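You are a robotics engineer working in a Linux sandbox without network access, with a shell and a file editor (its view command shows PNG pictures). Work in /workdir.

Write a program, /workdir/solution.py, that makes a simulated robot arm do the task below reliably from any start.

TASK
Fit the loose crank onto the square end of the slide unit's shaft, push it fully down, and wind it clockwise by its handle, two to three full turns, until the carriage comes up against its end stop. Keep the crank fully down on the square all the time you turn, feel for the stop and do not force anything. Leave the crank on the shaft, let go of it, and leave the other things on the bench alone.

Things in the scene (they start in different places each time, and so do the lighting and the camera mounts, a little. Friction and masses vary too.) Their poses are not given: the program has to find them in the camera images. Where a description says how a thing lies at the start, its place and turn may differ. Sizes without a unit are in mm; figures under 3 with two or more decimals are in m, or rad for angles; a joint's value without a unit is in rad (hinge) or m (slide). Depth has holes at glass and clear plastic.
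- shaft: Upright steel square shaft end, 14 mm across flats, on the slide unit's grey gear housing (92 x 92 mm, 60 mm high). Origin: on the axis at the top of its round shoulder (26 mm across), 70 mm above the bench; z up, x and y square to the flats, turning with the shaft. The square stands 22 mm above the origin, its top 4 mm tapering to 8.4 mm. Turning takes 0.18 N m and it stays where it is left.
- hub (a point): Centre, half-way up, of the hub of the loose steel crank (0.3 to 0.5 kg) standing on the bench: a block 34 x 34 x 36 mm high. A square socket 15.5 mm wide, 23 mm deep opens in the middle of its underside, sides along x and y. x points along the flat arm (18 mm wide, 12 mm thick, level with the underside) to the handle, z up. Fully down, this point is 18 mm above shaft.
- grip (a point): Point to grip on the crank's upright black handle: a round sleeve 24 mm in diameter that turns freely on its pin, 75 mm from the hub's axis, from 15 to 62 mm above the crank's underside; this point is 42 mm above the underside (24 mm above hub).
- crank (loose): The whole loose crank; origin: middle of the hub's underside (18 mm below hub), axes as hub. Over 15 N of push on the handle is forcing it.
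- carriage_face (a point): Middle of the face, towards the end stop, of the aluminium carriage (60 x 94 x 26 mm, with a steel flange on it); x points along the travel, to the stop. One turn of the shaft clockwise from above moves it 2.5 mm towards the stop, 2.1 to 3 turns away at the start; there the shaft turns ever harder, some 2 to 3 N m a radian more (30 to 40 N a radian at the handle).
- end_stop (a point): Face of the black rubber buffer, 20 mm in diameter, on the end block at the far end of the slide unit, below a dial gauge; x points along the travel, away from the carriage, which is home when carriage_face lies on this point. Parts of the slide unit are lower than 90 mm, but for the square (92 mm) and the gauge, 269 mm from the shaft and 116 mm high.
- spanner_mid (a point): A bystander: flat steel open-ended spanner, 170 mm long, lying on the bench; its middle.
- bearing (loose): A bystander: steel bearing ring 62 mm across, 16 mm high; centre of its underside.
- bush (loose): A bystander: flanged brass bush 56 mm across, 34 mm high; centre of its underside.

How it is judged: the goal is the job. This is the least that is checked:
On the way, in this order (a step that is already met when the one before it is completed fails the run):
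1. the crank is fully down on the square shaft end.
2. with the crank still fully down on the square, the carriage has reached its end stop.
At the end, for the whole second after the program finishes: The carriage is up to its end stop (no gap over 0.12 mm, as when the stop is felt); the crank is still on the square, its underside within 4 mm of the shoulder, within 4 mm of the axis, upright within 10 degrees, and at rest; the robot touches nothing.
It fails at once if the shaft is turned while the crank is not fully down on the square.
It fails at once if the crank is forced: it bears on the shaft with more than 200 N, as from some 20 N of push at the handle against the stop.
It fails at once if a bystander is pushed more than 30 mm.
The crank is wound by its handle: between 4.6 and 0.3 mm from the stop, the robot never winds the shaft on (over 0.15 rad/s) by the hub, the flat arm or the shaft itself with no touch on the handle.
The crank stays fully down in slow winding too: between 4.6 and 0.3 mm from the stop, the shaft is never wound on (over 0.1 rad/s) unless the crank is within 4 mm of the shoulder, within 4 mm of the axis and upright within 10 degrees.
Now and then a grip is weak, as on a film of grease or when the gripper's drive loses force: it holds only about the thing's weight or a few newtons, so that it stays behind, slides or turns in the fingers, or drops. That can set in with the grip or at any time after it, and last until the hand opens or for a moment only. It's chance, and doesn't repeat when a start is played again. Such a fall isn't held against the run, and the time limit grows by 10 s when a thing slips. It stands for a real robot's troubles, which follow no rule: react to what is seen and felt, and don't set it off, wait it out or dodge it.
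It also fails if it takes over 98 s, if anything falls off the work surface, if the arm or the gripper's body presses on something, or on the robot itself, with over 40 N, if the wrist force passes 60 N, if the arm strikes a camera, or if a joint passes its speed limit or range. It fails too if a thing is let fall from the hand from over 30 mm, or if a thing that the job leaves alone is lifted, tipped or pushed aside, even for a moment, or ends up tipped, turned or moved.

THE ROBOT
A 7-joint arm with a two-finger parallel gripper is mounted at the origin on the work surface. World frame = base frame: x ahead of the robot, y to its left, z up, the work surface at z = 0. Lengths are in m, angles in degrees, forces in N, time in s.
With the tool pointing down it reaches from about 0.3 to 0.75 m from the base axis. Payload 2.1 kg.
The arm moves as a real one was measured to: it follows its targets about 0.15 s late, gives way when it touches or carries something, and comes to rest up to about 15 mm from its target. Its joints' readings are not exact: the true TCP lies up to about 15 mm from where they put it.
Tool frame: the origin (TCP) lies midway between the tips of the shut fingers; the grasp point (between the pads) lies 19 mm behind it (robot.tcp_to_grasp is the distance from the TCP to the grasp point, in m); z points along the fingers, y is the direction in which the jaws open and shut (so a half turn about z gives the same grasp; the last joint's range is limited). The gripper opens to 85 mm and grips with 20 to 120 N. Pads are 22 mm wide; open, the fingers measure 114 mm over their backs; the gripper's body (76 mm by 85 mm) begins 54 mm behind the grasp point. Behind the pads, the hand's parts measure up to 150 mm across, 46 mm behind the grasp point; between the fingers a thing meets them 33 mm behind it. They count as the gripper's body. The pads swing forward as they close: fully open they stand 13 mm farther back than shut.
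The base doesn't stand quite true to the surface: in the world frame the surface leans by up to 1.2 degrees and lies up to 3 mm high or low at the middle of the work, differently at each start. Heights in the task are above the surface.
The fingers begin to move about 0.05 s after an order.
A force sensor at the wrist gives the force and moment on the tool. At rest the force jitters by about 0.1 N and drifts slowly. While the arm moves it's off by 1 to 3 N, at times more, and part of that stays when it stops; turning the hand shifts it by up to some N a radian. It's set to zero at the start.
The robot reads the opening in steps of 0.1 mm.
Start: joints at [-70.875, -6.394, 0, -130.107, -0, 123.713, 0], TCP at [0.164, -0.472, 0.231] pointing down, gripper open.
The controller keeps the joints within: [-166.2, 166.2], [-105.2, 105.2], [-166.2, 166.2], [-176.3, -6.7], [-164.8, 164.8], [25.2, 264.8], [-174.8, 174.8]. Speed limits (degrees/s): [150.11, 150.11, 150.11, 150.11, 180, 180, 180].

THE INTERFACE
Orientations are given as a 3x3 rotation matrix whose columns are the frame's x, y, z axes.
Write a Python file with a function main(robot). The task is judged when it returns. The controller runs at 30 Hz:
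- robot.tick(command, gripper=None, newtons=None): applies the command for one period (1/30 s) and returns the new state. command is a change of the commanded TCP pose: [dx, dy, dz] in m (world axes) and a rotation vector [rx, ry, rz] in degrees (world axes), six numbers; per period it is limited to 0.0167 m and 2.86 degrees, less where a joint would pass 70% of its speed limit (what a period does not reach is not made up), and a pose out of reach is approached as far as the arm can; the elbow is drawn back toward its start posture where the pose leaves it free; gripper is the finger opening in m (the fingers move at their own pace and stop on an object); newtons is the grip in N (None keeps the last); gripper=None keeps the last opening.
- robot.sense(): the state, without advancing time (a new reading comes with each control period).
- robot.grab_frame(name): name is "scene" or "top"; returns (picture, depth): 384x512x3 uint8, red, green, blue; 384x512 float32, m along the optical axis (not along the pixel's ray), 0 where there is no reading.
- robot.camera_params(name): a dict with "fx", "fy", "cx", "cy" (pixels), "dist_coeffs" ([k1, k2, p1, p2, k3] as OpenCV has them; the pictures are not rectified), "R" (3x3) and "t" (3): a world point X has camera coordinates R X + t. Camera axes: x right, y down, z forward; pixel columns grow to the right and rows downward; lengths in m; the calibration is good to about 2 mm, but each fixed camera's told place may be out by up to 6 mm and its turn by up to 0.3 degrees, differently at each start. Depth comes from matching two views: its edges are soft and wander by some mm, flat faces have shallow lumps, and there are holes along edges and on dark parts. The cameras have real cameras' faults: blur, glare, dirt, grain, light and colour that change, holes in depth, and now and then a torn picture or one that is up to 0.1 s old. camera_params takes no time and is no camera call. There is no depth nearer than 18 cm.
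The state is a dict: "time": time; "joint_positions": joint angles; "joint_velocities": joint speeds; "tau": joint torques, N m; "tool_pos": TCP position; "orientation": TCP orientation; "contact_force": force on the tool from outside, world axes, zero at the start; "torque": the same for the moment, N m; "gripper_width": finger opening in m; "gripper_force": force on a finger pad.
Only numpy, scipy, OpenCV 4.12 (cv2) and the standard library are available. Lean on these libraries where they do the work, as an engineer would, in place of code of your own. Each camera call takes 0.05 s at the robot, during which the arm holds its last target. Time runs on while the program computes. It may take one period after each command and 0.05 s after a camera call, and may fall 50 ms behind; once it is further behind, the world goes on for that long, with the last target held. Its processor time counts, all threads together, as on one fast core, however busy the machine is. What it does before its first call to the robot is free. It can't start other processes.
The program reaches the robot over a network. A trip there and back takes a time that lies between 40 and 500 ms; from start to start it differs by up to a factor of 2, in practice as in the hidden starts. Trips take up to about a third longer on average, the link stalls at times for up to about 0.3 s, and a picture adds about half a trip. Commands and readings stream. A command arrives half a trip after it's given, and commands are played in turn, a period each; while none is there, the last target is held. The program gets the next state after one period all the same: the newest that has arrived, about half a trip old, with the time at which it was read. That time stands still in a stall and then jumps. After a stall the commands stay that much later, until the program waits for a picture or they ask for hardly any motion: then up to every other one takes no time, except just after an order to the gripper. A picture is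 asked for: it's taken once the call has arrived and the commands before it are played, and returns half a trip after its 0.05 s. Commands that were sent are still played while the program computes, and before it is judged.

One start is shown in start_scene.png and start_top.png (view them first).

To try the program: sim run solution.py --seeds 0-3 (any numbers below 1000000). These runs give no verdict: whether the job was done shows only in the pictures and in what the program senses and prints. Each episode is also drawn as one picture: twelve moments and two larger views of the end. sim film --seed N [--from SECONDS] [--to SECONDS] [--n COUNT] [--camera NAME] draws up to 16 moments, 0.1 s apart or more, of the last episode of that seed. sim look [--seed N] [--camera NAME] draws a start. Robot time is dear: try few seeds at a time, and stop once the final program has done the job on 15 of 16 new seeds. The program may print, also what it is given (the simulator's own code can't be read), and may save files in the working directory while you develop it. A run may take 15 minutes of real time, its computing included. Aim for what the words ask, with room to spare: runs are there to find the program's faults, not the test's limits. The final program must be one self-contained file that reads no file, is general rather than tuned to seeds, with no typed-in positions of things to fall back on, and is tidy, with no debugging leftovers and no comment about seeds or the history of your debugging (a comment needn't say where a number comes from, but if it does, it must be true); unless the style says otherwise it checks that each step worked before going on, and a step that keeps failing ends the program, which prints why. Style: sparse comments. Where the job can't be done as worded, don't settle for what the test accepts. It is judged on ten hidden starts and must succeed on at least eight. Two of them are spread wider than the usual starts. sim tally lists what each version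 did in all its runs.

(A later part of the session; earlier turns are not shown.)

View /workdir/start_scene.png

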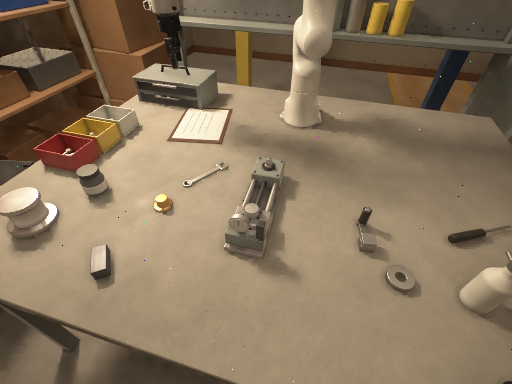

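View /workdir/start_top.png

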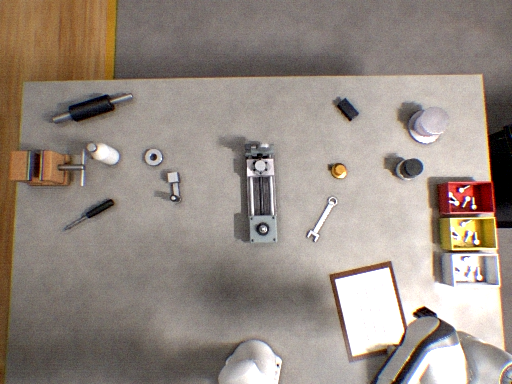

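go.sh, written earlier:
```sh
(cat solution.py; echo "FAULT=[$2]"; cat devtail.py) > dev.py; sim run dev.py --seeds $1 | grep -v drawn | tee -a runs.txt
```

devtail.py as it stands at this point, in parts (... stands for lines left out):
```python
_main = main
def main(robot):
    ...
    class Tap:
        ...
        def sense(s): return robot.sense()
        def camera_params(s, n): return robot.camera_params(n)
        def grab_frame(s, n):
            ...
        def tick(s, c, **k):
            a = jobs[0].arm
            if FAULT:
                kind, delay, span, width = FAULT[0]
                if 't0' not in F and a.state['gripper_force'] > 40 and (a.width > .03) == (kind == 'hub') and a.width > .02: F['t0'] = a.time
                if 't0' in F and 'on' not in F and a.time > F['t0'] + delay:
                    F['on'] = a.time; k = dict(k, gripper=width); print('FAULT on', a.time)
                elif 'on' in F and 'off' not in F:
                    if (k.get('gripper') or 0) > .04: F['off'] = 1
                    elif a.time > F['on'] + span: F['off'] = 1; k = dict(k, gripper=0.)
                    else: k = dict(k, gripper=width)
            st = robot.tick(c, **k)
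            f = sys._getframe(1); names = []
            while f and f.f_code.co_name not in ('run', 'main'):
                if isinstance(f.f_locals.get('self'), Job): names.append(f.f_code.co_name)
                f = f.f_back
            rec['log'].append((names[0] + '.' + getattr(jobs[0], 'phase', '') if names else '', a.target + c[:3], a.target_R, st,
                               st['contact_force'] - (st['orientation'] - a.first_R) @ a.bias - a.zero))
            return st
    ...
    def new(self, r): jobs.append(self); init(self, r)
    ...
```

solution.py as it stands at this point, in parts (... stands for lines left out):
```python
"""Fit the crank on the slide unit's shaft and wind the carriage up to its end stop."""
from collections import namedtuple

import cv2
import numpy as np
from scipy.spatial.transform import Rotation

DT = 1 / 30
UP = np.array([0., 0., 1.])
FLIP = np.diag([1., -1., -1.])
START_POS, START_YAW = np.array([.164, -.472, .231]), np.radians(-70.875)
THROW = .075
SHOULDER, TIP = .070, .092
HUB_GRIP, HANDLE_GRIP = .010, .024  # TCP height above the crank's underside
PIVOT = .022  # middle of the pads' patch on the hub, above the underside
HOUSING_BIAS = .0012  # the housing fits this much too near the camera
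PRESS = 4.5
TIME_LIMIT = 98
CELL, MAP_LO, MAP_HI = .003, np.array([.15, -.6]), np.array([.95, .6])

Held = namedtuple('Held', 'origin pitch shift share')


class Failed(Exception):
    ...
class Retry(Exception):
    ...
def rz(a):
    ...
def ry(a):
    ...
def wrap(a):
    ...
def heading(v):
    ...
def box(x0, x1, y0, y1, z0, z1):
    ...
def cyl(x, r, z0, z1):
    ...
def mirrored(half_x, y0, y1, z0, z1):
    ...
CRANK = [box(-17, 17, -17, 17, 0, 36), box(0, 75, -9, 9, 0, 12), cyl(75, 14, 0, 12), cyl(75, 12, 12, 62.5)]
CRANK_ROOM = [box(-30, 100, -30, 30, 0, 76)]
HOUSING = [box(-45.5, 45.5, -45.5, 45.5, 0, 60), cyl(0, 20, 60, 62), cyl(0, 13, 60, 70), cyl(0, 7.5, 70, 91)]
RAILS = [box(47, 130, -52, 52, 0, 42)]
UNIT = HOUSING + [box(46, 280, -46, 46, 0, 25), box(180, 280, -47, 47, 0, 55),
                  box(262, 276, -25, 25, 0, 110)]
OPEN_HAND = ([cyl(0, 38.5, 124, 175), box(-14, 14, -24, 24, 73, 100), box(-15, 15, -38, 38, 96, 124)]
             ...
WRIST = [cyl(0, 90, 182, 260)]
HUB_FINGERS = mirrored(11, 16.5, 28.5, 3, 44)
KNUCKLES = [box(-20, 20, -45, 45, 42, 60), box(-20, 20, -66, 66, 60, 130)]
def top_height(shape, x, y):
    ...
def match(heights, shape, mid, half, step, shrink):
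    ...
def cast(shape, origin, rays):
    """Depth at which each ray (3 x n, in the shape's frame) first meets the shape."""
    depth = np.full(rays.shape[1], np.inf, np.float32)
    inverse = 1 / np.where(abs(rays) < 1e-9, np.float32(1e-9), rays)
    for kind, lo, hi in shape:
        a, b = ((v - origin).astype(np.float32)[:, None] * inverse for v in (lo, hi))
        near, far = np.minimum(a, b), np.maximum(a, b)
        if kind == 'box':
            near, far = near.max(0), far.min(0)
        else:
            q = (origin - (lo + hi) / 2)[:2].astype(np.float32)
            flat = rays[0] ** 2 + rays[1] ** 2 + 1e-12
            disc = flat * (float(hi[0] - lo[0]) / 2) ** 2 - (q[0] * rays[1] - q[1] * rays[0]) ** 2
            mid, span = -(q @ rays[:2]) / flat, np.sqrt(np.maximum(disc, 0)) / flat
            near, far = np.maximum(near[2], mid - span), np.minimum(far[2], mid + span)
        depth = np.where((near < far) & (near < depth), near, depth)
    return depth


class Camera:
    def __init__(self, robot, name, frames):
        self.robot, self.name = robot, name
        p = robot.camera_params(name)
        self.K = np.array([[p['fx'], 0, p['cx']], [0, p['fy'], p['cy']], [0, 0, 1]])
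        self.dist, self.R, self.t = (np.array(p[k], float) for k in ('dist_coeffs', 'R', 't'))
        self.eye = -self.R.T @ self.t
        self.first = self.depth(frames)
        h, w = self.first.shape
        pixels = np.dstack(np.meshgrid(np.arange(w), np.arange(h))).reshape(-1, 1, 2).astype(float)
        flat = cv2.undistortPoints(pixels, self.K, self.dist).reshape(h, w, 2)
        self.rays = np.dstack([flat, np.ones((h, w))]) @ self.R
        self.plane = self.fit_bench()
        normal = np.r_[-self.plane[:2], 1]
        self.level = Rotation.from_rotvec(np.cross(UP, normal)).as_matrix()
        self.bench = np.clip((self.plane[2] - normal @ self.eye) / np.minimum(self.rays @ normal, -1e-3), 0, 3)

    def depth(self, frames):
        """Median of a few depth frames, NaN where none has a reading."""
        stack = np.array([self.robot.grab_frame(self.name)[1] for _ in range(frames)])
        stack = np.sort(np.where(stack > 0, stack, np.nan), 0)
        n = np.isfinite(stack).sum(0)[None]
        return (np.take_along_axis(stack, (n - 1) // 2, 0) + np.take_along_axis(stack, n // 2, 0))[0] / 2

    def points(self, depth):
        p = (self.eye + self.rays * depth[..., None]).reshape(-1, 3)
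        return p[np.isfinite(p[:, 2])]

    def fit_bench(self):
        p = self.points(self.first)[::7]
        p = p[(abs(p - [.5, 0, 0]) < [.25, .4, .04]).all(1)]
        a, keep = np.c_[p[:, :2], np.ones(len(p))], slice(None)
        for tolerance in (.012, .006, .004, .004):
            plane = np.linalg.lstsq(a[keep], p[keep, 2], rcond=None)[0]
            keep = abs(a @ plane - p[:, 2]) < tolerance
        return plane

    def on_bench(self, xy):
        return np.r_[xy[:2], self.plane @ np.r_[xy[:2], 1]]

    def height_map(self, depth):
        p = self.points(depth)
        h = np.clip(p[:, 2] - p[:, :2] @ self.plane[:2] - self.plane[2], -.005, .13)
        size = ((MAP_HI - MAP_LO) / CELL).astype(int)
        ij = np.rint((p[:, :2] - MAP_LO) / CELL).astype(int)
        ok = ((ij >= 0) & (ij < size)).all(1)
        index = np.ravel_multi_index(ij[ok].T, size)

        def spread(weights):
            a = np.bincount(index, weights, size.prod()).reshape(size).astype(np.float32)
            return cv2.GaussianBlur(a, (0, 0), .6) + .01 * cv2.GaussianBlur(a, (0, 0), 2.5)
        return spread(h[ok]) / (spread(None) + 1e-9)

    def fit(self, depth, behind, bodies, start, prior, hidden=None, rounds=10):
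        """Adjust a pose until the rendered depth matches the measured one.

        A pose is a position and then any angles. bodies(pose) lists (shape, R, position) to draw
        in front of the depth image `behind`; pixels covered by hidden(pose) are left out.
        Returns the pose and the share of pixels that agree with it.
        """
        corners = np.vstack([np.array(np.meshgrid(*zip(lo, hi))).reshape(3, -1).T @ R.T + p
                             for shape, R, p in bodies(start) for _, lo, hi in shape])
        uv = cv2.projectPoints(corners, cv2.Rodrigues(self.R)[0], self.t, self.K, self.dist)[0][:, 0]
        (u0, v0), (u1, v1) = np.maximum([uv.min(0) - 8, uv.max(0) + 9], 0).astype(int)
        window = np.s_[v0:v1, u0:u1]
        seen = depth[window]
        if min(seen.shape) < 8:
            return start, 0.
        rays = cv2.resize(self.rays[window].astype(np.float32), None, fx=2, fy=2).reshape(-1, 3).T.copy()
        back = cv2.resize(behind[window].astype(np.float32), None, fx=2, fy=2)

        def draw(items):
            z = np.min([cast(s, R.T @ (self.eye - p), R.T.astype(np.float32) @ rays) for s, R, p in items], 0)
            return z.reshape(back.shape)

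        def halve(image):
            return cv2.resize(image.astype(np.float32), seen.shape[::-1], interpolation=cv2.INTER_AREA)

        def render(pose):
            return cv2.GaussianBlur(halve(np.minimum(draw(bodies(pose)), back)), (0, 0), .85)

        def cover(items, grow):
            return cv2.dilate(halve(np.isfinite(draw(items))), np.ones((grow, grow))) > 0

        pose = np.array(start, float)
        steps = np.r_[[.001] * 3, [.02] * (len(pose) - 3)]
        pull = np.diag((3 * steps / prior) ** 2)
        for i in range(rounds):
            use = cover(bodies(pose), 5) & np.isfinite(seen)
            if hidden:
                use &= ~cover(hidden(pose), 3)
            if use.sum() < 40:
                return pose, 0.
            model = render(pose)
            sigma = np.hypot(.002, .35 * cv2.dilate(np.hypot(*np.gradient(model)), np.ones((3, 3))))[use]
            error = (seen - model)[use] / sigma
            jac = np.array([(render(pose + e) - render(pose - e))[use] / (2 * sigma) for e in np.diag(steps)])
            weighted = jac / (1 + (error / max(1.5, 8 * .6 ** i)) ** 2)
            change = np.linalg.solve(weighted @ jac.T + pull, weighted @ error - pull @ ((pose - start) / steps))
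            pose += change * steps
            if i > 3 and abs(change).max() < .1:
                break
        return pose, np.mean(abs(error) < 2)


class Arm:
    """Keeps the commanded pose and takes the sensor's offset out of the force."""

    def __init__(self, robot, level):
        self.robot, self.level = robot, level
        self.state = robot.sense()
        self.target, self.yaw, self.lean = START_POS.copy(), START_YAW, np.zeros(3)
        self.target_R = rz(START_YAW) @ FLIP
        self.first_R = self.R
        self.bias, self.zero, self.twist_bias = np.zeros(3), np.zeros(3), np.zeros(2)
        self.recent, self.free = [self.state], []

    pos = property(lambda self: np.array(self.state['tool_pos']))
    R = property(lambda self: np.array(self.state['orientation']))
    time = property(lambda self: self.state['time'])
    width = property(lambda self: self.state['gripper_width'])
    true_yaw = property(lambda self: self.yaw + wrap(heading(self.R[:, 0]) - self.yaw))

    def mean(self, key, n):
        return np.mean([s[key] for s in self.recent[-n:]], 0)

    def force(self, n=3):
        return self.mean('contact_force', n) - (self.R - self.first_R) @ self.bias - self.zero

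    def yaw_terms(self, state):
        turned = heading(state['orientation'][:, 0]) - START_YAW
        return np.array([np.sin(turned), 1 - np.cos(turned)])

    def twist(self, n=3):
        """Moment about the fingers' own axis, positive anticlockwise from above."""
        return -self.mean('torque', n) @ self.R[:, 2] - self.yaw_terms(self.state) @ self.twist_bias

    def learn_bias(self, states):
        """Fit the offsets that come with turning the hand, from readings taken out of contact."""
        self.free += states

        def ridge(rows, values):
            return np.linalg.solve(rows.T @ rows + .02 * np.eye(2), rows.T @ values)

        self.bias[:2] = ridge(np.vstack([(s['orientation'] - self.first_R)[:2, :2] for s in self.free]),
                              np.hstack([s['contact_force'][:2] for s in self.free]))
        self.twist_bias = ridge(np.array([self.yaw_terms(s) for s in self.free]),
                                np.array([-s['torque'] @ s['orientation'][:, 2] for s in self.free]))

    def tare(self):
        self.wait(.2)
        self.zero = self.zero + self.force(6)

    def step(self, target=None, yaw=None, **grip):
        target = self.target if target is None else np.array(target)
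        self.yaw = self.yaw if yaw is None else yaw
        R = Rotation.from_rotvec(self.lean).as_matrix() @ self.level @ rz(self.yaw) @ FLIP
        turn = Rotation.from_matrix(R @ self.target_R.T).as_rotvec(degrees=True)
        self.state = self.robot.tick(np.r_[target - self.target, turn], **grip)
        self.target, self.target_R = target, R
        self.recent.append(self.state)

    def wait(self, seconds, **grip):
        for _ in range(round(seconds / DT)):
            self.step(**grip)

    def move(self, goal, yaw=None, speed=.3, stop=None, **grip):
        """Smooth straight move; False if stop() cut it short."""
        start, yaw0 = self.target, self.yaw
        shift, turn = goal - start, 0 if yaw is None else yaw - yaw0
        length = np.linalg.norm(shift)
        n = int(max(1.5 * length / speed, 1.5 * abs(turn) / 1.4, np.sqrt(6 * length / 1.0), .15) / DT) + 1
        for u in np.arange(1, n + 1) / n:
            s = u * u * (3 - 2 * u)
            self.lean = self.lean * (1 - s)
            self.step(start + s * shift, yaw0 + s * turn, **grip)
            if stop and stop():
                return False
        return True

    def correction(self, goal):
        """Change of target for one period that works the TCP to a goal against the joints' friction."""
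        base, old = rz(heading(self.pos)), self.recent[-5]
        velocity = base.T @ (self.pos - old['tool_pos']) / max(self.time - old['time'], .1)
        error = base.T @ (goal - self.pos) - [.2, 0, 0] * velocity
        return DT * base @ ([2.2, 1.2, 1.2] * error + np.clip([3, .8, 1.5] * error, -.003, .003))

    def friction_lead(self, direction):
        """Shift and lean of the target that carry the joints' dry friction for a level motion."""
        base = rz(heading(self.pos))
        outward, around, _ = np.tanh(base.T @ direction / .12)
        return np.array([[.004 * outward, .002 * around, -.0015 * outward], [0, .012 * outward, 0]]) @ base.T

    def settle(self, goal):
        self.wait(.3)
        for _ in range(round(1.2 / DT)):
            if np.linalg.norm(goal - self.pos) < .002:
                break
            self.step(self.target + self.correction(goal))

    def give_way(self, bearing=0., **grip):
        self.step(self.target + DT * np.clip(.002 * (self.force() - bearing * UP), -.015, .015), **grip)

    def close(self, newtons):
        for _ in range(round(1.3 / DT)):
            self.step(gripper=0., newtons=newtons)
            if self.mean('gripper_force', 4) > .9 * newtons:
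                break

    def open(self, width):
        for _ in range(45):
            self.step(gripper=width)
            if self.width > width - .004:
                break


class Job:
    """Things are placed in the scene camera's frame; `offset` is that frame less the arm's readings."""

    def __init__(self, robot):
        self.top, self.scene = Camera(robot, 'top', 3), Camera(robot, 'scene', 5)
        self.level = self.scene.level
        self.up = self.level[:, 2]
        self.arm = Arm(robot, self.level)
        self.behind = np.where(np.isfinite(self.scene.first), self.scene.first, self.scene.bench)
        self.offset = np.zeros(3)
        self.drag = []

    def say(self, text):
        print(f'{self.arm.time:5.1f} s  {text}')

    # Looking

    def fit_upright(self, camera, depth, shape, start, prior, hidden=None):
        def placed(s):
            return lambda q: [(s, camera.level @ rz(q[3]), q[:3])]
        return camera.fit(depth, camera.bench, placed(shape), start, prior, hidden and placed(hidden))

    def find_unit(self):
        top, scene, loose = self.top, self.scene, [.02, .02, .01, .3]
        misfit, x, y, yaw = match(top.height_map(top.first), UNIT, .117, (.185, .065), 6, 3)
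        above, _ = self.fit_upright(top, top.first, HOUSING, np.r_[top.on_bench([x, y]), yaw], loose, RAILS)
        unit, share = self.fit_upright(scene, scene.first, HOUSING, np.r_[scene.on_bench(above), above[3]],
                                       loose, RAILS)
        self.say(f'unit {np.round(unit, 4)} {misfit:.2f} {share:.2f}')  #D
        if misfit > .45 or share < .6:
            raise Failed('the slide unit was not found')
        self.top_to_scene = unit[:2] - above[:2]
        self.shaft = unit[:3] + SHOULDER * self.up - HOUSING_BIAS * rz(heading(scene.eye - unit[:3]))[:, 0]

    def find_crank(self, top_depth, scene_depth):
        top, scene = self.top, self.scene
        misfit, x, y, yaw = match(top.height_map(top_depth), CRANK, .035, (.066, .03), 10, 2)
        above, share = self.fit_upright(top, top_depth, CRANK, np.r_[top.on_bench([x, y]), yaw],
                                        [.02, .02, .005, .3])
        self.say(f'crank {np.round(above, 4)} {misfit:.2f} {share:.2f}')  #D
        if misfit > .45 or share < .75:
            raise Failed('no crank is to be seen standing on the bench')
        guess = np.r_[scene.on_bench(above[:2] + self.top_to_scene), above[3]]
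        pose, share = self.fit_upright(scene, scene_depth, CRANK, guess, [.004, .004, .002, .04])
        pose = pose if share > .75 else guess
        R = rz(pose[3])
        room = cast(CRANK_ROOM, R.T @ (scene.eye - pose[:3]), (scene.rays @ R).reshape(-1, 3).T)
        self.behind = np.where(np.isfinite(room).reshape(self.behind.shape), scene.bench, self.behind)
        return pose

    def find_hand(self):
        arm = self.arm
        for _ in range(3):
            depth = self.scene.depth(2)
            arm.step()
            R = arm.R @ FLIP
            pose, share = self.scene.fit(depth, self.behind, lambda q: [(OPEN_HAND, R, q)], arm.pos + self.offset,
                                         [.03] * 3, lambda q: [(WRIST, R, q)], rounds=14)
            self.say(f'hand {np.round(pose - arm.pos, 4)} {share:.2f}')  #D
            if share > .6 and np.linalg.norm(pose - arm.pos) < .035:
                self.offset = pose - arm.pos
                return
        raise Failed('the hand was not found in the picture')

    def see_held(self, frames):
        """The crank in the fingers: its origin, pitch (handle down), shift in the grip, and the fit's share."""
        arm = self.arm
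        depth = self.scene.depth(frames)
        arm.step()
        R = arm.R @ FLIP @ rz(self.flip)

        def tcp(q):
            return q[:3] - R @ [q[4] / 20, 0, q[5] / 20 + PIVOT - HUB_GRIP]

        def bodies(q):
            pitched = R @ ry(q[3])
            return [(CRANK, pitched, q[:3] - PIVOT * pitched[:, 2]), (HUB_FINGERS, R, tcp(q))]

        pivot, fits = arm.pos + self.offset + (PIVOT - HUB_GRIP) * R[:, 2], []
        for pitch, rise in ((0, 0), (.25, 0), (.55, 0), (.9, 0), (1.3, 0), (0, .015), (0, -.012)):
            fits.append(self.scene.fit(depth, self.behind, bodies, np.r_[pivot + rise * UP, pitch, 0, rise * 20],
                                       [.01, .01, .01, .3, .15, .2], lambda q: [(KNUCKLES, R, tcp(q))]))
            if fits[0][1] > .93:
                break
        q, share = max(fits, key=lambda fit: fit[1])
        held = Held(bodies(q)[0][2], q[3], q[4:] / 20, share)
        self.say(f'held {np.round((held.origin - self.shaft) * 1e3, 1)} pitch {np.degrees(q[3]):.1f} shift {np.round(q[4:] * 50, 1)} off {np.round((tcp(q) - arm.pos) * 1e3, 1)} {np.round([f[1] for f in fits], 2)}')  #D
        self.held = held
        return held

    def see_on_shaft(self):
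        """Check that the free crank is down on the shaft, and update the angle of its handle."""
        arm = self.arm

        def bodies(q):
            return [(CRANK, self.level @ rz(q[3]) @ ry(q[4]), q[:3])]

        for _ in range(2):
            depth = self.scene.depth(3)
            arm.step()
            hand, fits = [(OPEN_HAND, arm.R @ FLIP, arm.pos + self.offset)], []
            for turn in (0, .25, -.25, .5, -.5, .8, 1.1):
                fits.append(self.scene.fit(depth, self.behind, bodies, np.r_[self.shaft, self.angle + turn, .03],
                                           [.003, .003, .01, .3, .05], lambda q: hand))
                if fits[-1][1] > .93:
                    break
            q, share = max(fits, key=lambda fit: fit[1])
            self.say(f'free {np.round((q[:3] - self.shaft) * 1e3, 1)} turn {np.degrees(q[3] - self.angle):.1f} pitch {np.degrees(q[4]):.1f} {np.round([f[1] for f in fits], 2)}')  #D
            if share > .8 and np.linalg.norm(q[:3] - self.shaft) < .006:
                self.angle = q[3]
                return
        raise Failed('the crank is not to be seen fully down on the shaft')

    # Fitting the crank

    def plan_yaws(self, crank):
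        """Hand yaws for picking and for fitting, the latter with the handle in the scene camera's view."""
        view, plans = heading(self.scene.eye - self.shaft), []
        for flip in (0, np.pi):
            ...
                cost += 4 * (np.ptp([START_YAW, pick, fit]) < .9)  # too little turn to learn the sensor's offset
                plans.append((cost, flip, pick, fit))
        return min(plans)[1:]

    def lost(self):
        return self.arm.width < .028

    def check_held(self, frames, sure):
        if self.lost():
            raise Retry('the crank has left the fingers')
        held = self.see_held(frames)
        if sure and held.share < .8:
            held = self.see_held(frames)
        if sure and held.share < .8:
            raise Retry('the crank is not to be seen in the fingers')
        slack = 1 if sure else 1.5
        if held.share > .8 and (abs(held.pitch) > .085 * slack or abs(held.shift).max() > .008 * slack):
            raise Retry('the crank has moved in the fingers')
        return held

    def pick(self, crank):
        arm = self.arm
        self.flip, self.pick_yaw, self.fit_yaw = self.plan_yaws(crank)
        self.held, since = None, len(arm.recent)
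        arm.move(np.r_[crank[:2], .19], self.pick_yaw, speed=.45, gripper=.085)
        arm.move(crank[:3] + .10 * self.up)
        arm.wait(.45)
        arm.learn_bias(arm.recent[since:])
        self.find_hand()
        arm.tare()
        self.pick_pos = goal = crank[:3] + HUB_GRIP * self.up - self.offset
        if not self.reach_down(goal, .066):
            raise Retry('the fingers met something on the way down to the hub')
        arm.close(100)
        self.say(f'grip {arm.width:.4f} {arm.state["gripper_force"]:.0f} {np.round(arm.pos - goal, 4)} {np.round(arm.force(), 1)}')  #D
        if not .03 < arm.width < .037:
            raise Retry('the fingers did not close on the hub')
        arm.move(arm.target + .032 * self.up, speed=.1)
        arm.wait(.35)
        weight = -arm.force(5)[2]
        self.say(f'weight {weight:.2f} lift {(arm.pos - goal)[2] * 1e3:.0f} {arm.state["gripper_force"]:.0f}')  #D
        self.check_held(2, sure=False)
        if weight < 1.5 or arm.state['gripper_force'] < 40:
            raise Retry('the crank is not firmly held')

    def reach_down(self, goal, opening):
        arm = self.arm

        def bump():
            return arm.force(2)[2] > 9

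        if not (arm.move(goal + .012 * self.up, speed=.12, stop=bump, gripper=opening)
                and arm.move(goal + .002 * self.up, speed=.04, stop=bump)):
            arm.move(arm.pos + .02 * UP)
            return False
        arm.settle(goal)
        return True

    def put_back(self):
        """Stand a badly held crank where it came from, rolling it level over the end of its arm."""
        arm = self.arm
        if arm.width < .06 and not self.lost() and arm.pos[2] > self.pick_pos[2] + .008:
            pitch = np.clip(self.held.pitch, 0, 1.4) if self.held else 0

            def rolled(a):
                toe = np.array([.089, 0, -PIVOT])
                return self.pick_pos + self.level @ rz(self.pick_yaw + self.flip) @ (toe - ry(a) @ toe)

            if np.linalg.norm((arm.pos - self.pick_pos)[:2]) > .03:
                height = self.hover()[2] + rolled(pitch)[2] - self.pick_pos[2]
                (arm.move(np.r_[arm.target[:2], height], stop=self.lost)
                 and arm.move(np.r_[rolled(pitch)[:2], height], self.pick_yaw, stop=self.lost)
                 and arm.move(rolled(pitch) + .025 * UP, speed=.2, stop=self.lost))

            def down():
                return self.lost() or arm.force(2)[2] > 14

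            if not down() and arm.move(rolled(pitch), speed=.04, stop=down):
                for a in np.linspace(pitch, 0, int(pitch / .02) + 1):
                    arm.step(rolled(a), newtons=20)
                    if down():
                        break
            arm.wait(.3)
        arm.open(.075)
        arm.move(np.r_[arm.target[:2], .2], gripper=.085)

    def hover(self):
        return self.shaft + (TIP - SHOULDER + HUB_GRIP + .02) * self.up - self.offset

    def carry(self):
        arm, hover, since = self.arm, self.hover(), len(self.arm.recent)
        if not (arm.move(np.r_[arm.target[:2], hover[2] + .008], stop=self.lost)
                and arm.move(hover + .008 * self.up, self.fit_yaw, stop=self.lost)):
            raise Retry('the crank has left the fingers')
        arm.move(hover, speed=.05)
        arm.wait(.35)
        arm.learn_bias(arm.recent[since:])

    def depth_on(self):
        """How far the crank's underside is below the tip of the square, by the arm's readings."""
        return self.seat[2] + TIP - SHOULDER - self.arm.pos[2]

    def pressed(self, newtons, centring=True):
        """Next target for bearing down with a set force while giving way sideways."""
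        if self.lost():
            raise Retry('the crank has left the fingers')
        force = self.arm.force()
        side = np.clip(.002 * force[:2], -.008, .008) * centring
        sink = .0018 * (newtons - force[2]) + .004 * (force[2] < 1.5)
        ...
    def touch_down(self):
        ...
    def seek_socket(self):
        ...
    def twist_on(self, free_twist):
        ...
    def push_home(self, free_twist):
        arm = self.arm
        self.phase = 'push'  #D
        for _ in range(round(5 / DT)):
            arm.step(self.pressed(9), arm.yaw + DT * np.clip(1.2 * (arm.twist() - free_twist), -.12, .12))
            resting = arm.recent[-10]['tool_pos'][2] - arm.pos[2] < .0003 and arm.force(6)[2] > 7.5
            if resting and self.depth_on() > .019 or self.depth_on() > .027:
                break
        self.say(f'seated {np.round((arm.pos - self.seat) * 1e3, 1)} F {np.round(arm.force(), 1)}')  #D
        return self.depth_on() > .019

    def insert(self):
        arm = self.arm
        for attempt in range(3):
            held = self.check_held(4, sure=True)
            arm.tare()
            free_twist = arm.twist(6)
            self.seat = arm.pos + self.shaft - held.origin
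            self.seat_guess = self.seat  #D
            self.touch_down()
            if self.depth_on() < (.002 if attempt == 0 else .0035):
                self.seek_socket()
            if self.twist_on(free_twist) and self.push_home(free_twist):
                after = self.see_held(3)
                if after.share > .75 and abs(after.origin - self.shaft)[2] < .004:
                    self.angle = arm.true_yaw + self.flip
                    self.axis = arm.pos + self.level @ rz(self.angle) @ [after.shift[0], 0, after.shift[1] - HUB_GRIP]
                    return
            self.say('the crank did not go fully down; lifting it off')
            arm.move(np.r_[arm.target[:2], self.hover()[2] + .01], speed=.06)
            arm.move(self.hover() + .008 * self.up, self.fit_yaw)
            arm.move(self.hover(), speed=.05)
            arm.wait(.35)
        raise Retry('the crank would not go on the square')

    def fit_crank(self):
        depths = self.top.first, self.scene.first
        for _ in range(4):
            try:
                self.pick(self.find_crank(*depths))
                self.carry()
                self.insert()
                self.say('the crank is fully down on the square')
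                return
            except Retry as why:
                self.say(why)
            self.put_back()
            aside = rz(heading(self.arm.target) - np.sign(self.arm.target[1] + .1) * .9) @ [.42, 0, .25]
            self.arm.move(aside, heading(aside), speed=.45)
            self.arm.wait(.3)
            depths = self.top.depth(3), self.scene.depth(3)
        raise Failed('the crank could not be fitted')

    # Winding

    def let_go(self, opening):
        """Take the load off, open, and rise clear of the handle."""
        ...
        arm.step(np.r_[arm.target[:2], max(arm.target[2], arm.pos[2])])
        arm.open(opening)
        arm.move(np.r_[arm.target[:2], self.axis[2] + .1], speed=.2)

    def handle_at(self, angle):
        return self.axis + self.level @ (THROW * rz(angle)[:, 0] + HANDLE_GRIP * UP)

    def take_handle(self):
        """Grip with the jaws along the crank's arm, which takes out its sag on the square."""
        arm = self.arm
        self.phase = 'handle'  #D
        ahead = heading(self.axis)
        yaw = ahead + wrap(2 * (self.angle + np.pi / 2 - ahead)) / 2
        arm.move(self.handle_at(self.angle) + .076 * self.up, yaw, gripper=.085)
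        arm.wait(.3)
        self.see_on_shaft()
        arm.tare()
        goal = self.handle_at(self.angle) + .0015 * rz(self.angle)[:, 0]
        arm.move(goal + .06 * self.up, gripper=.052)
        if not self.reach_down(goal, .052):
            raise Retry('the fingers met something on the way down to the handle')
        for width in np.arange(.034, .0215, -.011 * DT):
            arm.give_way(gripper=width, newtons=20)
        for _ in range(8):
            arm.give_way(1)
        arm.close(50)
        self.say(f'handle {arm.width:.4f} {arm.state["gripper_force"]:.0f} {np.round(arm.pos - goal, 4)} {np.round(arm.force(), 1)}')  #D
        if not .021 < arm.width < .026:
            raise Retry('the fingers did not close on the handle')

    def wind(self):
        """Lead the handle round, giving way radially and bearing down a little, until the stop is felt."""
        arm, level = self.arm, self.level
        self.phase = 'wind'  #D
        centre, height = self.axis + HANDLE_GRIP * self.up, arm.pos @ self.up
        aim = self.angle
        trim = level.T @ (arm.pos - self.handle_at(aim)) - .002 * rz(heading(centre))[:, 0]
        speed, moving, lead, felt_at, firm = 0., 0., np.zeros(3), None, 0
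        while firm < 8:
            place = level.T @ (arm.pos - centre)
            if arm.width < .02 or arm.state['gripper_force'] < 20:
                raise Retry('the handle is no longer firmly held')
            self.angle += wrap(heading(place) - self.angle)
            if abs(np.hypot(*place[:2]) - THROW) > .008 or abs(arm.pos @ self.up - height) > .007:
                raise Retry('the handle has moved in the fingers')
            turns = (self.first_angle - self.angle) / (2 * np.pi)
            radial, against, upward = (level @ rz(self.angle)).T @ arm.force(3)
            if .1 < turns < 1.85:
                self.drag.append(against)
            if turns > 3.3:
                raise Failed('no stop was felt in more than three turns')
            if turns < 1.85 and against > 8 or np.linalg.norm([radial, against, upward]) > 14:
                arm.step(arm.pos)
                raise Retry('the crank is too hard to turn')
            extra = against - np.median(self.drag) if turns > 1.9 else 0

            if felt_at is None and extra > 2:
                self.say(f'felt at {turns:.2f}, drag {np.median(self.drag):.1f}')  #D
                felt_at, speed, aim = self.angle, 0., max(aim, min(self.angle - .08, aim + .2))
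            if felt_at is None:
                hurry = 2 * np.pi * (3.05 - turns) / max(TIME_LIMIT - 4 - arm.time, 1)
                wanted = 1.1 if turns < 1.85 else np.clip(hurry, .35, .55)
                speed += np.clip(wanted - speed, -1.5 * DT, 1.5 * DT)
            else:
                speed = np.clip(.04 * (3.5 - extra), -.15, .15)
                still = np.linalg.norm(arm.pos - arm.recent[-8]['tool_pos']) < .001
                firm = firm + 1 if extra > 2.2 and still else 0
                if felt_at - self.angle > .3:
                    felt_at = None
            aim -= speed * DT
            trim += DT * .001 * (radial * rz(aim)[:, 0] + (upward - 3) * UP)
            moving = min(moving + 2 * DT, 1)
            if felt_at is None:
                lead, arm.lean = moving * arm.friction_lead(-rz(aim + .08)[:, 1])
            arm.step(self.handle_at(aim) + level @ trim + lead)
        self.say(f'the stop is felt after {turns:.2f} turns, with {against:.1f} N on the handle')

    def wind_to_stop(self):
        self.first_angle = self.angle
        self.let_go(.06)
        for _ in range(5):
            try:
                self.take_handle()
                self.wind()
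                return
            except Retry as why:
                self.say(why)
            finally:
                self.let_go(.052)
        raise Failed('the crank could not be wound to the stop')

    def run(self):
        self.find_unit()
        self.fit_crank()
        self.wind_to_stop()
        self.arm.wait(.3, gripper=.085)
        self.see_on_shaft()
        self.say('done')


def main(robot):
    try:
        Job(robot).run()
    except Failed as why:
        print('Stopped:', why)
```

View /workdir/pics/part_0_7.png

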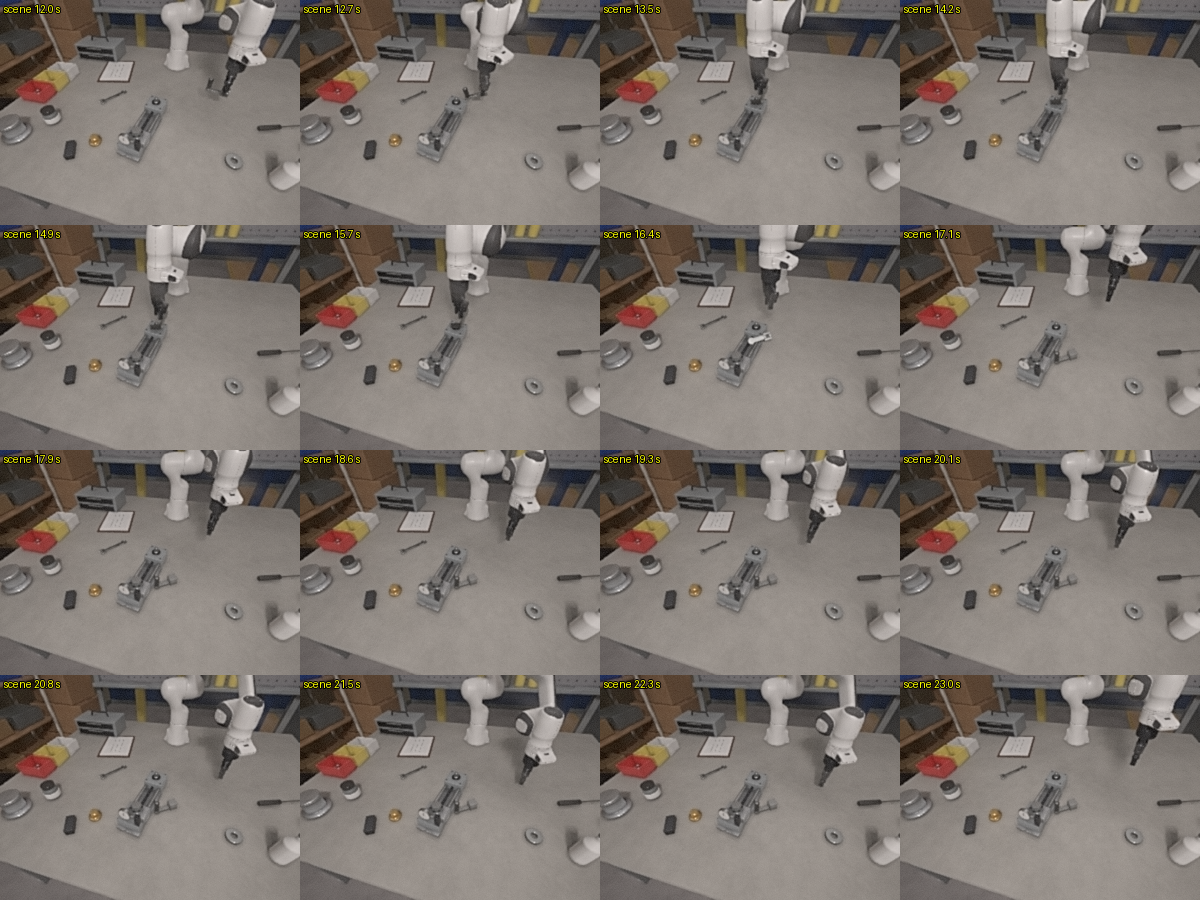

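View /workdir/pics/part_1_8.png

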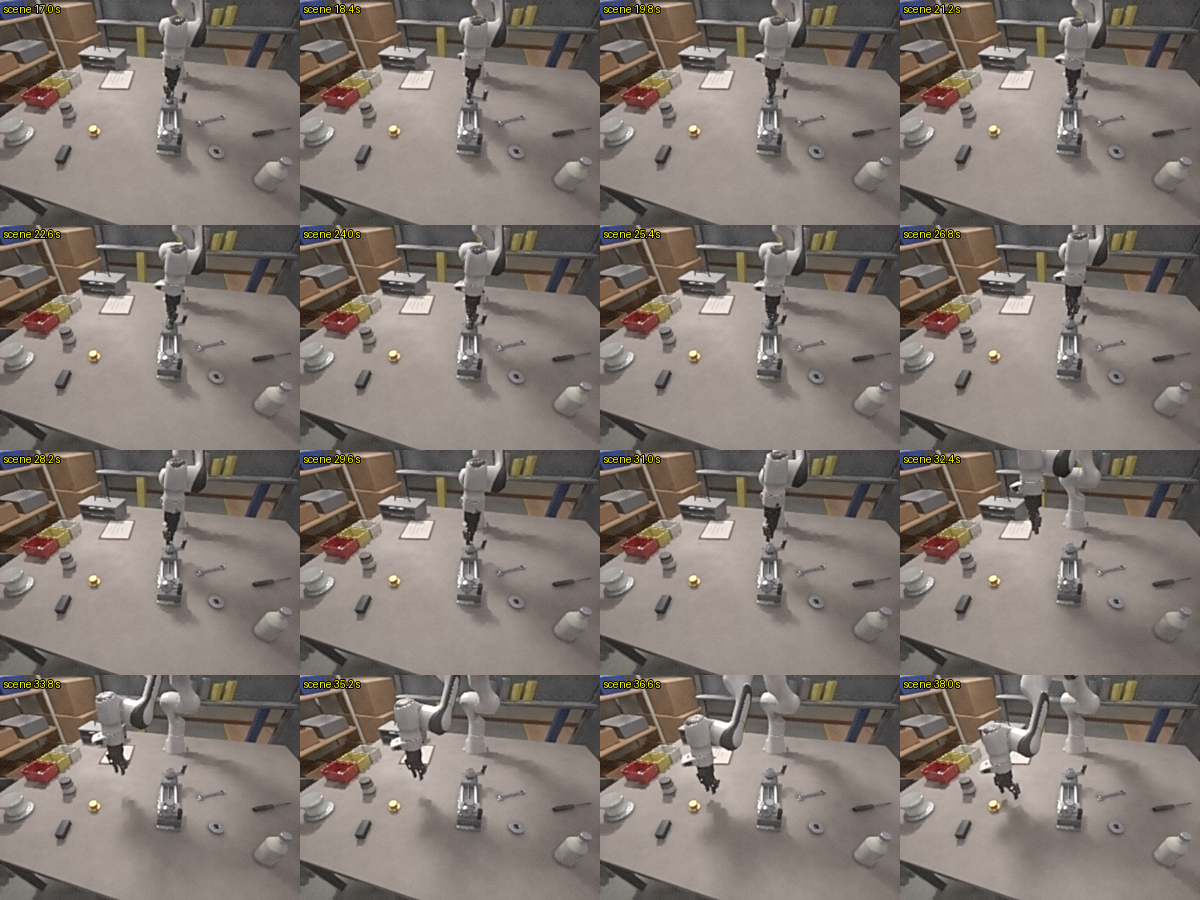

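```bash
cd /workdir; python3 - <<'E'
s=open('solution.py').read()
def rep(a,b):
    global s
    assert s.count(a)==1,(s.count(a),a); s=s.replace(a,b)
def between(a,b,new):
    global s
    i=s.index(a); j=s.index(b,i); s=s[:i]+new+s[j:]
rep("""        target = self.target if target is None else np.array(target)
""","""        shift = np.zeros(3) if target is None else target - self.target
        shift *= MAX_STEP / max(np.linalg.norm(shift), MAX_STEP)
""")
rep("""np.r_[target - self.target, turn], **grip)
        self.target, self.target_R = target, R
""","""np.r_[shift, turn], **grip)
        self.target, self.target_R = self.target + shift, R
""")
rep("DT = 1 / 30\n","DT, MAX_STEP = 1 / 30, .016\n")
between("    def move(self","    def correction(",'''    def move(self, goal, yaw=None, speed=.3, stop=None, **grip):
        """Smooth move, swinging round the base; False if stop() cut it short."""
        start, end = (np.array([np.hypot(p[0], p[1]), heading(p), p[2], a])
                      for p, a in ((self.target, self.yaw), (goal, self.yaw if yaw is None else yaw)))
        out, swing, rise, turn = end - start
        length = np.linalg.norm([out, swing * max(start[0], end[0]), rise])
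        seconds = max(1.5 * length / speed, np.sqrt(6 * length), 1.1 * abs(turn), .9 * abs(turn - swing), .15)
        for u in np.linspace(0, 1, int(seconds / DT) + 2)[1:]:
            s = u * u * (3 - 2 * u)
            radius, around, height, a = start + s * (end - start)
            self.lean = self.lean * (1 - s)
            self.step(rz(around) @ [radius, 0, height], a, **grip)
            if stop and stop():
                self.halt()
                return False
        return True

    def halt(self):
        """Draw the target back to where the arm is."""
        here = self.pos
        while np.linalg.norm(here - self.target) > 1e-6:
            self.step(here)

''')
rep("""        p = self.points(depth)
        h =""","""        p = self.points(depth)
        p = p[p[:, 2] < .2]
        h =""")
rep("raise Failed('no crank is to be seen standing on the bench')","raise Retry('no crank is to be seen standing on the bench')")
rep("""        self.held = held
""","")
between("    def see_on_shaft(self):","    # Fitting the crank",'''    def see_on_shaft(self):
        """Update the angle of the free crank on the shaft; returns its height above the shoulder."""
        arm = self.arm

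        def bodies(q):
            return [(CRANK, self.level @ rz(q[3]) @ ry(q[4]), q[:3])]

        for _ in range(3):
            depth = self.scene.depth(3)
            arm.step()
            hand, fits = [(OPEN_HAND, arm.R @ FLIP, arm.pos + self.offset)], []
            for turn in (0, .25, -.25, .5, -.5, .8, 1.1):
                fits.append(self.scene.fit(depth, self.behind, bodies, np.r_[self.shaft, self.angle + turn, .03],
                                           [.003, .003, .01, .3, .05], lambda q: hand))
                if fits[-1][1] > .95:
                    break
            q, share = max(fits, key=lambda fit: fit[1])
            self.say(f'free {np.round((q[:3] - self.shaft) * 1e3, 1)} turn {np.degrees(q[3] - self.angle):.1f} pitch {np.degrees(q[4]):.1f} {np.round([f[1] for f in fits], 2)}')  #D
            if share > .8 and np.linalg.norm((q[:3] - self.shaft)[:2]) < .006:
                self.angle = q[3]
                return q[2] - self.shaft[2]
        raise Failed('the crank is not to be seen on the shaft')

''')
rep("""        slack = 1 if sure else 1.5
        if held.share > .8 and (abs(held.pitch) > .085 * slack or abs(held.shift).max() > .008 * slack):
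""","""        if held.share > .8 and (abs(held.pitch) > (.1 if sure else .2) or abs(held.shift).max() > .013):
""")
rep("""    def check_held(self, frames, sure):
""","""    def check_held(self, frames, sure):
        \"\"\"With a poor view (not sure), only a clear sight of a slip counts against the grip.\"\"\"
""")
rep("self.held, since = None, len(arm.recent)","since = len(arm.recent)")
rep("def pick(self, crank):","def pick(self, crank, speed):")
rep("self.reach_down(goal, .066)","self.reach_down(goal, .066, speed)")
rep("def reach_down(self, goal, opening):","def reach_down(self, goal, opening, speed=.12):")
rep("speed=.12, stop=bump","speed=speed, stop=bump")
between("    def put_back(self):","    def hover(self):",'''    def put_back(self):
        """Stand a badly held crank where it came from, rolling it level over the end of its arm."""
        arm, home = self.arm, self.pick_pos
        held = self.see_held(2)
        pitch = np.clip(held.pitch, 0, 1.4) if held.share > .8 else 0

        def rolled(a):
            toe = np.array([.089, 0, -PIVOT])
            return home + self.level @ rz(self.pick_yaw + self.flip) @ (toe - ry(a) @ toe)

        def landed():
            return self.lost() or arm.force(2)[2] > 14

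        if np.linalg.norm((arm.pos - home)[:2]) > .03:
            height = self.hover()[2] + .02 + rolled(pitch)[2] - home[2]
            if not (arm.move(np.r_[arm.target[:2], height], stop=self.lost)
                    and arm.move(np.r_[rolled(pitch)[:2], height], self.pick_yaw, stop=self.lost)
                    and arm.move(rolled(pitch) + .025 * UP, speed=.15, stop=landed)):
                return
        if arm.move(rolled(pitch), speed=.04, stop=landed):
            for a in np.linspace(pitch, 0, int(pitch / .02) + 1):
                arm.step(rolled(a), newtons=20)
                if landed():
                    break
        arm.wait(.3)

    def step_aside(self):
        """Put down whatever is held and take the arm out of the cameras' way."""
        arm = self.arm
        if .028 < arm.width < .06 and arm.pos[2] > self.pick_pos[2] + .008:
            self.put_back()
        arm.open(.066)
        arm.move(np.r_[arm.target[:2], .2])
        around = heading(arm.target) - .85 * np.sign(heading(self.pick_pos) - heading(self.shaft))
        around = np.clip(around, -1.25, 1.25)
        arm.move(rz(around) @ [.42, 0, .25], np.clip(arm.yaw, around - 2.4, around + 2.4), .45, gripper=.085)
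        arm.wait(.3)

''')
between("    def carry(self):","    def depth_on",'''    def carry(self):
        arm, hover, since = self.arm, self.hover(), len(self.arm.recent)

        def upset():
            knock = np.linalg.norm(arm.mean('torque', 2) - arm.recent[-10]['torque']) > 1.2
            return knock or self.lost() or arm.state['gripper_force'] < 40

        if not (arm.move(np.r_[arm.target[:2], hover[2] + .022], stop=upset)
                and arm.move(hover + .022 * self.up, self.fit_yaw, stop=upset)
                and arm.move(hover, speed=.08, stop=upset)):
            raise Retry('the crank slipped or met something on the way')
        arm.wait(.35)
        arm.learn_bias(arm.recent[since:])

''')
rep("""        return self.depth_on() > .019

""","""
""")
between("            if self.twist_on(free_twist) and","            self.say('the crank did not",'''            if self.twist_on(free_twist):
                self.push_home(free_twist)
                held = self.see_held(3)
                if held.share > .75 and np.linalg.norm(held.origin - self.shaft) < .01:
                    self.angle = arm.true_yaw + self.flip
                    centre = arm.pos + held.shift[0] * rz(self.angle)[:, 0]
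                    self.axis = np.r_[centre[:2], (self.shaft - self.offset)[2]]
                    return
''')
rep("the crank did not go fully down; lifting it off","the crank did not go on; lifting it off")
between("    def fit_crank(self):","    # Winding",'''    def fit_crank(self):
        depths = self.top.first, self.scene.first
        for attempt in range(4):
            try:
                self.pick(self.find_crank(*depths), speed=.05 if attempt else .12)
                self.carry()
                self.insert()
                self.say('the crank is on the square')
                return
            except Retry as why:
                self.say(why)
                reason = why
            self.step_aside()
            depths = self.top.depth(3), self.scene.depth(3)
        raise Failed(reason)

''')
rep("""        self.drag = []
""","""        self.pick_pos = START_POS
        self.drag = []
""")
rep("""    def take_handle(self):
""","""    def press_hub(self):
        \"\"\"Push a crank that sits high down with the shut fingers, behind the axis against its sag.\"\"\"
        arm = self.arm
        self.phase = 'presshub'  #D
        top = self.axis + .036 * self.up - .006 * rz(self.angle)[:, 0]
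        arm.move(top + .064 * self.up)
        arm.move(top + .022 * self.up, speed=.08, gripper=0., newtons=40)
        for _ in range(round(4 / DT)):
            arm.step(arm.target - DT * UP * min(.002 * (10 - arm.force()[2]), .012))
            if arm.mean('contact_force', 12)[2] - arm.zero[2] > 8.5:
                break
        arm.move(top + .064 * self.up, speed=.2)

    def take_handle(self):
""")
rep("""        self.see_on_shaft()
        arm.tare()
""","""        height = self.see_on_shaft()
        arm.tare()
        if height > SEATED:
            self.press_hub()
            raise Retry('the crank was not fully down and has been pressed')
""")
rep("arm.mean('contact_force', 12)[2] - arm.zero[2] > 8.5","arm.force(12)[2] > 8.5")
rep("PRESS = 4.5\n","PRESS = 4.5  # N, on the taper\nSEATED = .0028  # greatest height above the shoulder, as seen, that counts as fully down\n")
rep("                arm.step(arm.pos)\n","                arm.halt()\n")
between("    def wind_to_stop(self):","def main(",'''    def wind_to_stop(self):
        self.first_angle = self.angle
        self.let_go(.06)
        for _ in range(6):
            try:
                self.take_handle()
                self.wind()
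                return
            except Retry as why:
                self.say(why)
                reason = why
            finally:
                self.let_go(.052)
        raise Failed(reason)

    def run(self):
        self.find_unit()
        self.fit_crank()
        self.wind_to_stop()
        self.arm.wait(.3, gripper=.085)
        if self.see_on_shaft() > SEATED:
            self.arm.tare()
            self.press_hub()
            self.arm.open(.085)
            if self.see_on_shaft() > SEATED:
                raise Failed('the crank has ridden up the square')
        self.say('done: the carriage is at its stop and the crank is down on the shaft')


''')
rep("""        misfit, x, y, yaw = match(top.height_map(top.first), UNIT, .117, (.185, .065), 6, 3)
        above, _ = self.fit_upright(top, top.first, HOUSING, np.r_[top.on_bench([x, y]), yaw], loose, RAILS)
        unit, share = self.fit_upright(scene, scene.first, HOUSING, np.r_[scene.on_bench(above), above[3]],
                                       loose, RAILS)
        self.say(f'unit {np.round(unit, 4)} {misfit:.2f} {share:.2f}')  #D
        if misfit > .45 or share < .6:
            raise Failed('the slide unit was not found')
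""","""        for _ in range(3):
            misfit, x, y, yaw = match(top.height_map(top.first), UNIT, .117, (.185, .065), 6, 3)
            above, _ = self.fit_upright(top, top.first, HOUSING, np.r_[top.on_bench([x, y]), yaw], loose, RAILS)
            unit, share = self.fit_upright(scene, scene.first, HOUSING, np.r_[scene.on_bench(above), above[3]],
                                           loose, RAILS)
            self.say(f'unit {np.round(unit, 3)} {misfit:.2f} {share:.2f}')  #D
            if misfit < .45 and share > .7:
                break
            top.first, scene.first = top.depth(3), scene.depth(5)
        else:
            raise Failed('the slide unit was not found')
""")
open('solution.py','w').write(s)
t=open('devtail.py').read()
t=t.replace("                    else: k = dict(k, gripper=width)\n","                    elif a.state['gripper_force'] < .3 and a.time > F['on'] + .5: F['off'] = 1; k = dict(k, gripper=0.)\n                    else: k = dict(k, gripper=width)\n")
t="np.set_printoptions(suppress=True)\n"+t
open('devtail.py','w').write(t)
E
sh go.sh 8 "('hub',9.5,99,.0339)"; sh go.sh 9 "('hub',2.3,99,.0339)"; sh go.sh 10 "('handle',6,99,.0239)"
cp solution.py keep.py; sed -i 's/^HOUSING_BIAS = .0012/HOUSING_BIAS = .0072/' solution.py; sh go.sh 11; cp keep.py solution.py
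```

```text
seed 8: ran (71.73 s, 0.36 s of it while the program computed)
  peaks (forces smoothed over 0.04 s; joint_speed as a share of its limit): {'wrist_N': 10.86, 'joint_speed': 0.52}
  printed:
      1.4 s  unit [ 0.436  0.026 -0.003  0.16 ] 0.18 0.97
      1.4 s  crank [ 0.607  -0.2463 -0.001   2.8823] 0.11 0.96
      5.4 s  hand [-0.0028  0.002  -0.0051] 0.83
      8.4 s  grip 0.0326 100 [ 0.0004 -0.0003 -0.0001] [-0.6  0.1  1.7]
      9.2 s  weight 3.22 lift 25 99
      9.6 s  held [ 187.5 -276.5  -45.2] pitch -0.7 shift [-1.8 -1.5] off [-4.3  2.1 -3.6] [0.98]
     14.0 s  held [-7.9 -5.1 34.4] pitch 0.6 shift [1.9 4.3] off [ -5.6  -1.7 -10.4] [0.98]
     16.4 s  touch depth 3.4 err [-0.4 -0.3 -0. ]
     16.9 s  pressed depth 3.9 F [-0.8  0.2  4.6]
     16.9 s  urge 0.003
    FAULT on 17.7583
     22.6 s  drop at 41.0 resist [-0.009  0.015  0.031]
     25.7 s  seated [-2.8  3.7  2.2] F [-0.4 -0.2  8.8]
     26.6 s  held [-0.5 -0.4  4.6] pitch 9.0 shift [0.2 0.4] off [-4.4 -1.4 -4.3] [0.99]
     26.6 s  the crank is on the square
     30.9 s  free [-0.3 -0.2  4. ] turn 0.1 pitch 7.8 [0.99]
     36.0 s  the crank was not fully down and has been pressed
     38.8 s  free [-0.2 -0.1  0.1] turn 1.3 pitch 4.6 [0.97]
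     43.1 s  handle 0.0232 48 [0.0055 0.0008 0.0029] [-0.4 -1.1  8. ]
     66.7 s  felt at 2.61, drag 2.8
     67.5 s  the stop is felt after 2.61 turns, with 7.1 N on the handle
     70.3 s  free [-1.1  0.4 -0.4] turn 4.5 pitch 0.9 [0.99]
     70.3 s  done: the carriage is at its stop and the crank is down on the shaft
    saved 69818
1 run
seed 9: ran (86.8 s, 0.44 s of it while the program computed)
  peaks (forces smoothed over 0.04 s; joint_speed as a share of its limit): {'wrist_N': 11.19, 'joint_speed': 0.53}
  printed:
      1.2 s  unit [ 0.479  0.041 -0.     0.153] 0.18 0.98
      1.2 s  crank [ 0.432  -0.2737  0.0006  3.2181] 0.18 0.97
      4.6 s  hand [-0.0084  0.0054 -0.0046] 0.89
      7.5 s  grip 0.0325 101 [ 0.0001 -0.0011  0.0002] [-1.9  0.6  3.3]
      8.3 s  weight 3.20 lift 25 99
      8.7 s  held [ -49.5 -316.9  -44.2] pitch -5.0 shift [-1.6 -2.1] off [-7.9  6.7 -1.4] [0.99]
    FAULT on 9.6833
      9.9 s  the crank slipped or met something on the way
     10.3 s  held [ -45.3 -308.2   56.9] pitch -2.4 shift [-3.2  1.5] off [-1.6 15.1 -2.2] [0.99]
     18.9 s  crank [ 0.4304 -0.2723  0.0016  3.0959] 0.20 0.94
     23.4 s  hand [-0.0087  0.0052 -0.0051] 0.88
     27.8 s  grip 0.0326 100 [ 0.0027 -0.0012 -0.0009] [-0.7  0.4  1.9]
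     28.6 s  weight 4.13 lift 19 99
     29.1 s  held [ -50.  -313.8  -44.2] pitch -0.2 shift [ 1.2 -0.1] off [-8.9  5.9 -2.6] [1.]
     33.7 s  held [-7.5 -0.9 38.8] pitch 1.6 shift [1.8 3.4] off [-11.7   4.1  -5.7] [0.97]
     36.2 s  touch depth 3.2 err [-0.4 -0.  -0. ]
     36.7 s  pressed depth 3.6 F [-0.8  0.4  4.1]
     36.7 s  urge 0.009
     42.0 s  drop at 53.3 resist [-0.015  0.013  0.043]
     43.6 s  seated [ 0.3  1.2 -0.7] F [-2.  -0.2  8.3]
     44.2 s  held [ 0.1 -0.8  0.4] pitch 1.0 shift [ 1.3 -1.6] off [-11.    2.6   0.5] [0.98]
     44.2 s  the crank is on the square
     48.4 s  free [-0.  -0.1 -0.3] turn 2.4 pitch 2.1 [0.98]
     52.5 s  handle 0.0229 48 [0.0005 0.002  0.0011] [-1.5  0.2  3.4]
     81.1 s  felt at 2.88, drag 2.8
     82.6 s  the stop is felt after 2.89 turns, with 5.8 N on the handle
     85.3 s  free [ 0.1  0.6 -0.4] turn 4.9 pitch 0.7 [0.99]
     85.3 s  done: the carriage is at its stop and the crank is down on the shaft
    saved 22413
1 run
seed 10: ran (66.1 s, 0.45 s of it while the program computed)
  peaks (forces smoothed over 0.04 s; joint_speed as a share of its limit): {'wrist_N': 9.29, 'joint_speed': 0.45}
  printed:
      1.3 s  unit [ 0.531 -0.113  0.001  6.112] 0.16 0.96
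      1.3 s  crank [0.3531 0.2459 0.0082 1.3461] 0.12 0.98
      6.4 s  hand [-0.0033  0.0056 -0.0007] 0.96
      9.3 s  grip 0.0326 100 [ 0.0006 -0.0007  0.0001] [-1.5 -1.6  5.5]
     10.2 s  weight 2.78 lift 25 98
     10.5 s  held [-165.7  368.   -39.6] pitch -0.6 shift [ 3.5 -5.7] off [-3.2  3.4  4.9] [0.98]
     15.2 s  held [-7.   5.4 32.8] pitch -1.2 shift [ 1.6 -3.1] off [-4.2 10.  -0.7] [0.97]
     17.4 s  touch depth 3.0 err [-0.4 -0.1 -0. ]
     17.9 s  pressed depth 3.4 F [-0.6 -0.6  3.9]
     17.9 s  urge -0.002
     23.1 s  drop at -43.3 resist [-0.054 -0.004  0.027]
     24.5 s  seated [-2.4  0.6 -0.6] F [-2.3  0.4  8. ]
     25.0 s  held [-0.4 -0.5 -0.2] pitch -0.4 shift [ 3.5 -3.8] off [-4.8  8.   0.4] [1.]
     25.0 s  the crank is on the square
     29.4 s  free [ 0.   0.1 -0.5] turn 0.2 pitch 0.2 [0.98]
     33.2 s  handle 0.0229 49 [-0.0015  0.0001  0.0008] [-0.6 -0.1  2.8]
    FAULT on 39.1167
     39.4 s  the handle is no longer firmly held
     42.4 s  free [-0.4 -0.3 -1. ] turn -24.1 pitch 0.3 [0.51 0.54 0.99]
     46.3 s  handle 0.0229 49 [-0.0015  0.0001  0.0009] [-0.5 -0.2  2.8]
     61.3 s  felt at 2.45, drag 2.8
     62.0 s  the stop is felt after 2.46 turns, with 7.7 N on the handle
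     64.7 s  free [ 0.1  0.  -0.3] turn 7.5 pitch 1.3 [0.98]
     64.7 s  done: the carriage is at its stop and the crank is down on the shaft
    saved 61401
1 run
seed 11: ran (77.47 s, 0.32 s of it while the program computed)
  peaks (forces smoothed over 0.04 s; joint_speed as a share of its limit): {'wrist_N': 11.25, 'joint_speed': 0.42}
  printed:
      1.6 s  unit [ 0.508  0.082 -0.002  6.027] 0.17 0.99
      1.6 s  crank [ 0.3822 -0.1676 -0.0005  5.4174] 0.07 0.98
      5.3 s  hand [-0.0038  0.0014  0.0001] 0.91
      8.4 s  grip 0.0325 100 [ 0.0001 -0.0005 -0.0004] [-0.1  0.3 -0.1]
      9.2 s  weight 3.24 lift 23 99
      9.7 s  held [-103.6 -254.5  -44.7] pitch -0.4 shift [ 2.5 -4.2] off [-5.2  2.5  5.5] [0.99]
     14.5 s  held [-9.2  0.2 35.1] pitch -1.8 shift [0.2 3.1] off [-6.1 -0.4 -4. ] [0.97]
     16.9 s  touch depth -0.0 err [-0.4  0.5 -0. ]
     17.4 s  pressed depth 0.2 F [-0.8 -0.4  5.9]
     23.9 s  sought depth 1.9 [ 3.7 -0.8 20.1]
     23.9 s  urge -0.000
     31.4 s  drop at -57.9 resist [-0.058 -0.007  0.018]
     33.0 s  seated [ 4.1  2.9 -0.3] F [-2.5 -0.1  8.5]
     33.9 s  held [4.3 0.3 0. ] pitch -0.7 shift [ 0.5 -4.4] off [-6.2 -2.1  3.8] [0.97]
     33.9 s  the crank is on the square
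     38.5 s  free [4.7 0.1 0.6] turn 0.3 pitch 3.6 [0.95]
     43.0 s  handle 0.0229 49 [ 0.0029 -0.0003  0.0008] [-3.9 -0.5  6.2]
     71.4 s  felt at 2.88, drag 2.9
     72.1 s  the stop is felt after 2.88 turns, with 5.8 N on the handle
     74.7 s  free [ 6.   0.  -0.6] turn 6.7 pitch 0.4 [0.99]
     75.3 s  free [ 6.4 -0.2 -0.5] turn 7.0 pitch 0.2 [0.99]
     76.0 s  free [ 6.3 -0.2 -0.5] turn 7.1 pitch 0.4 [0.99]
    Stopped: the crank is not to be seen on the shaft
    saved 19800
1 run
```

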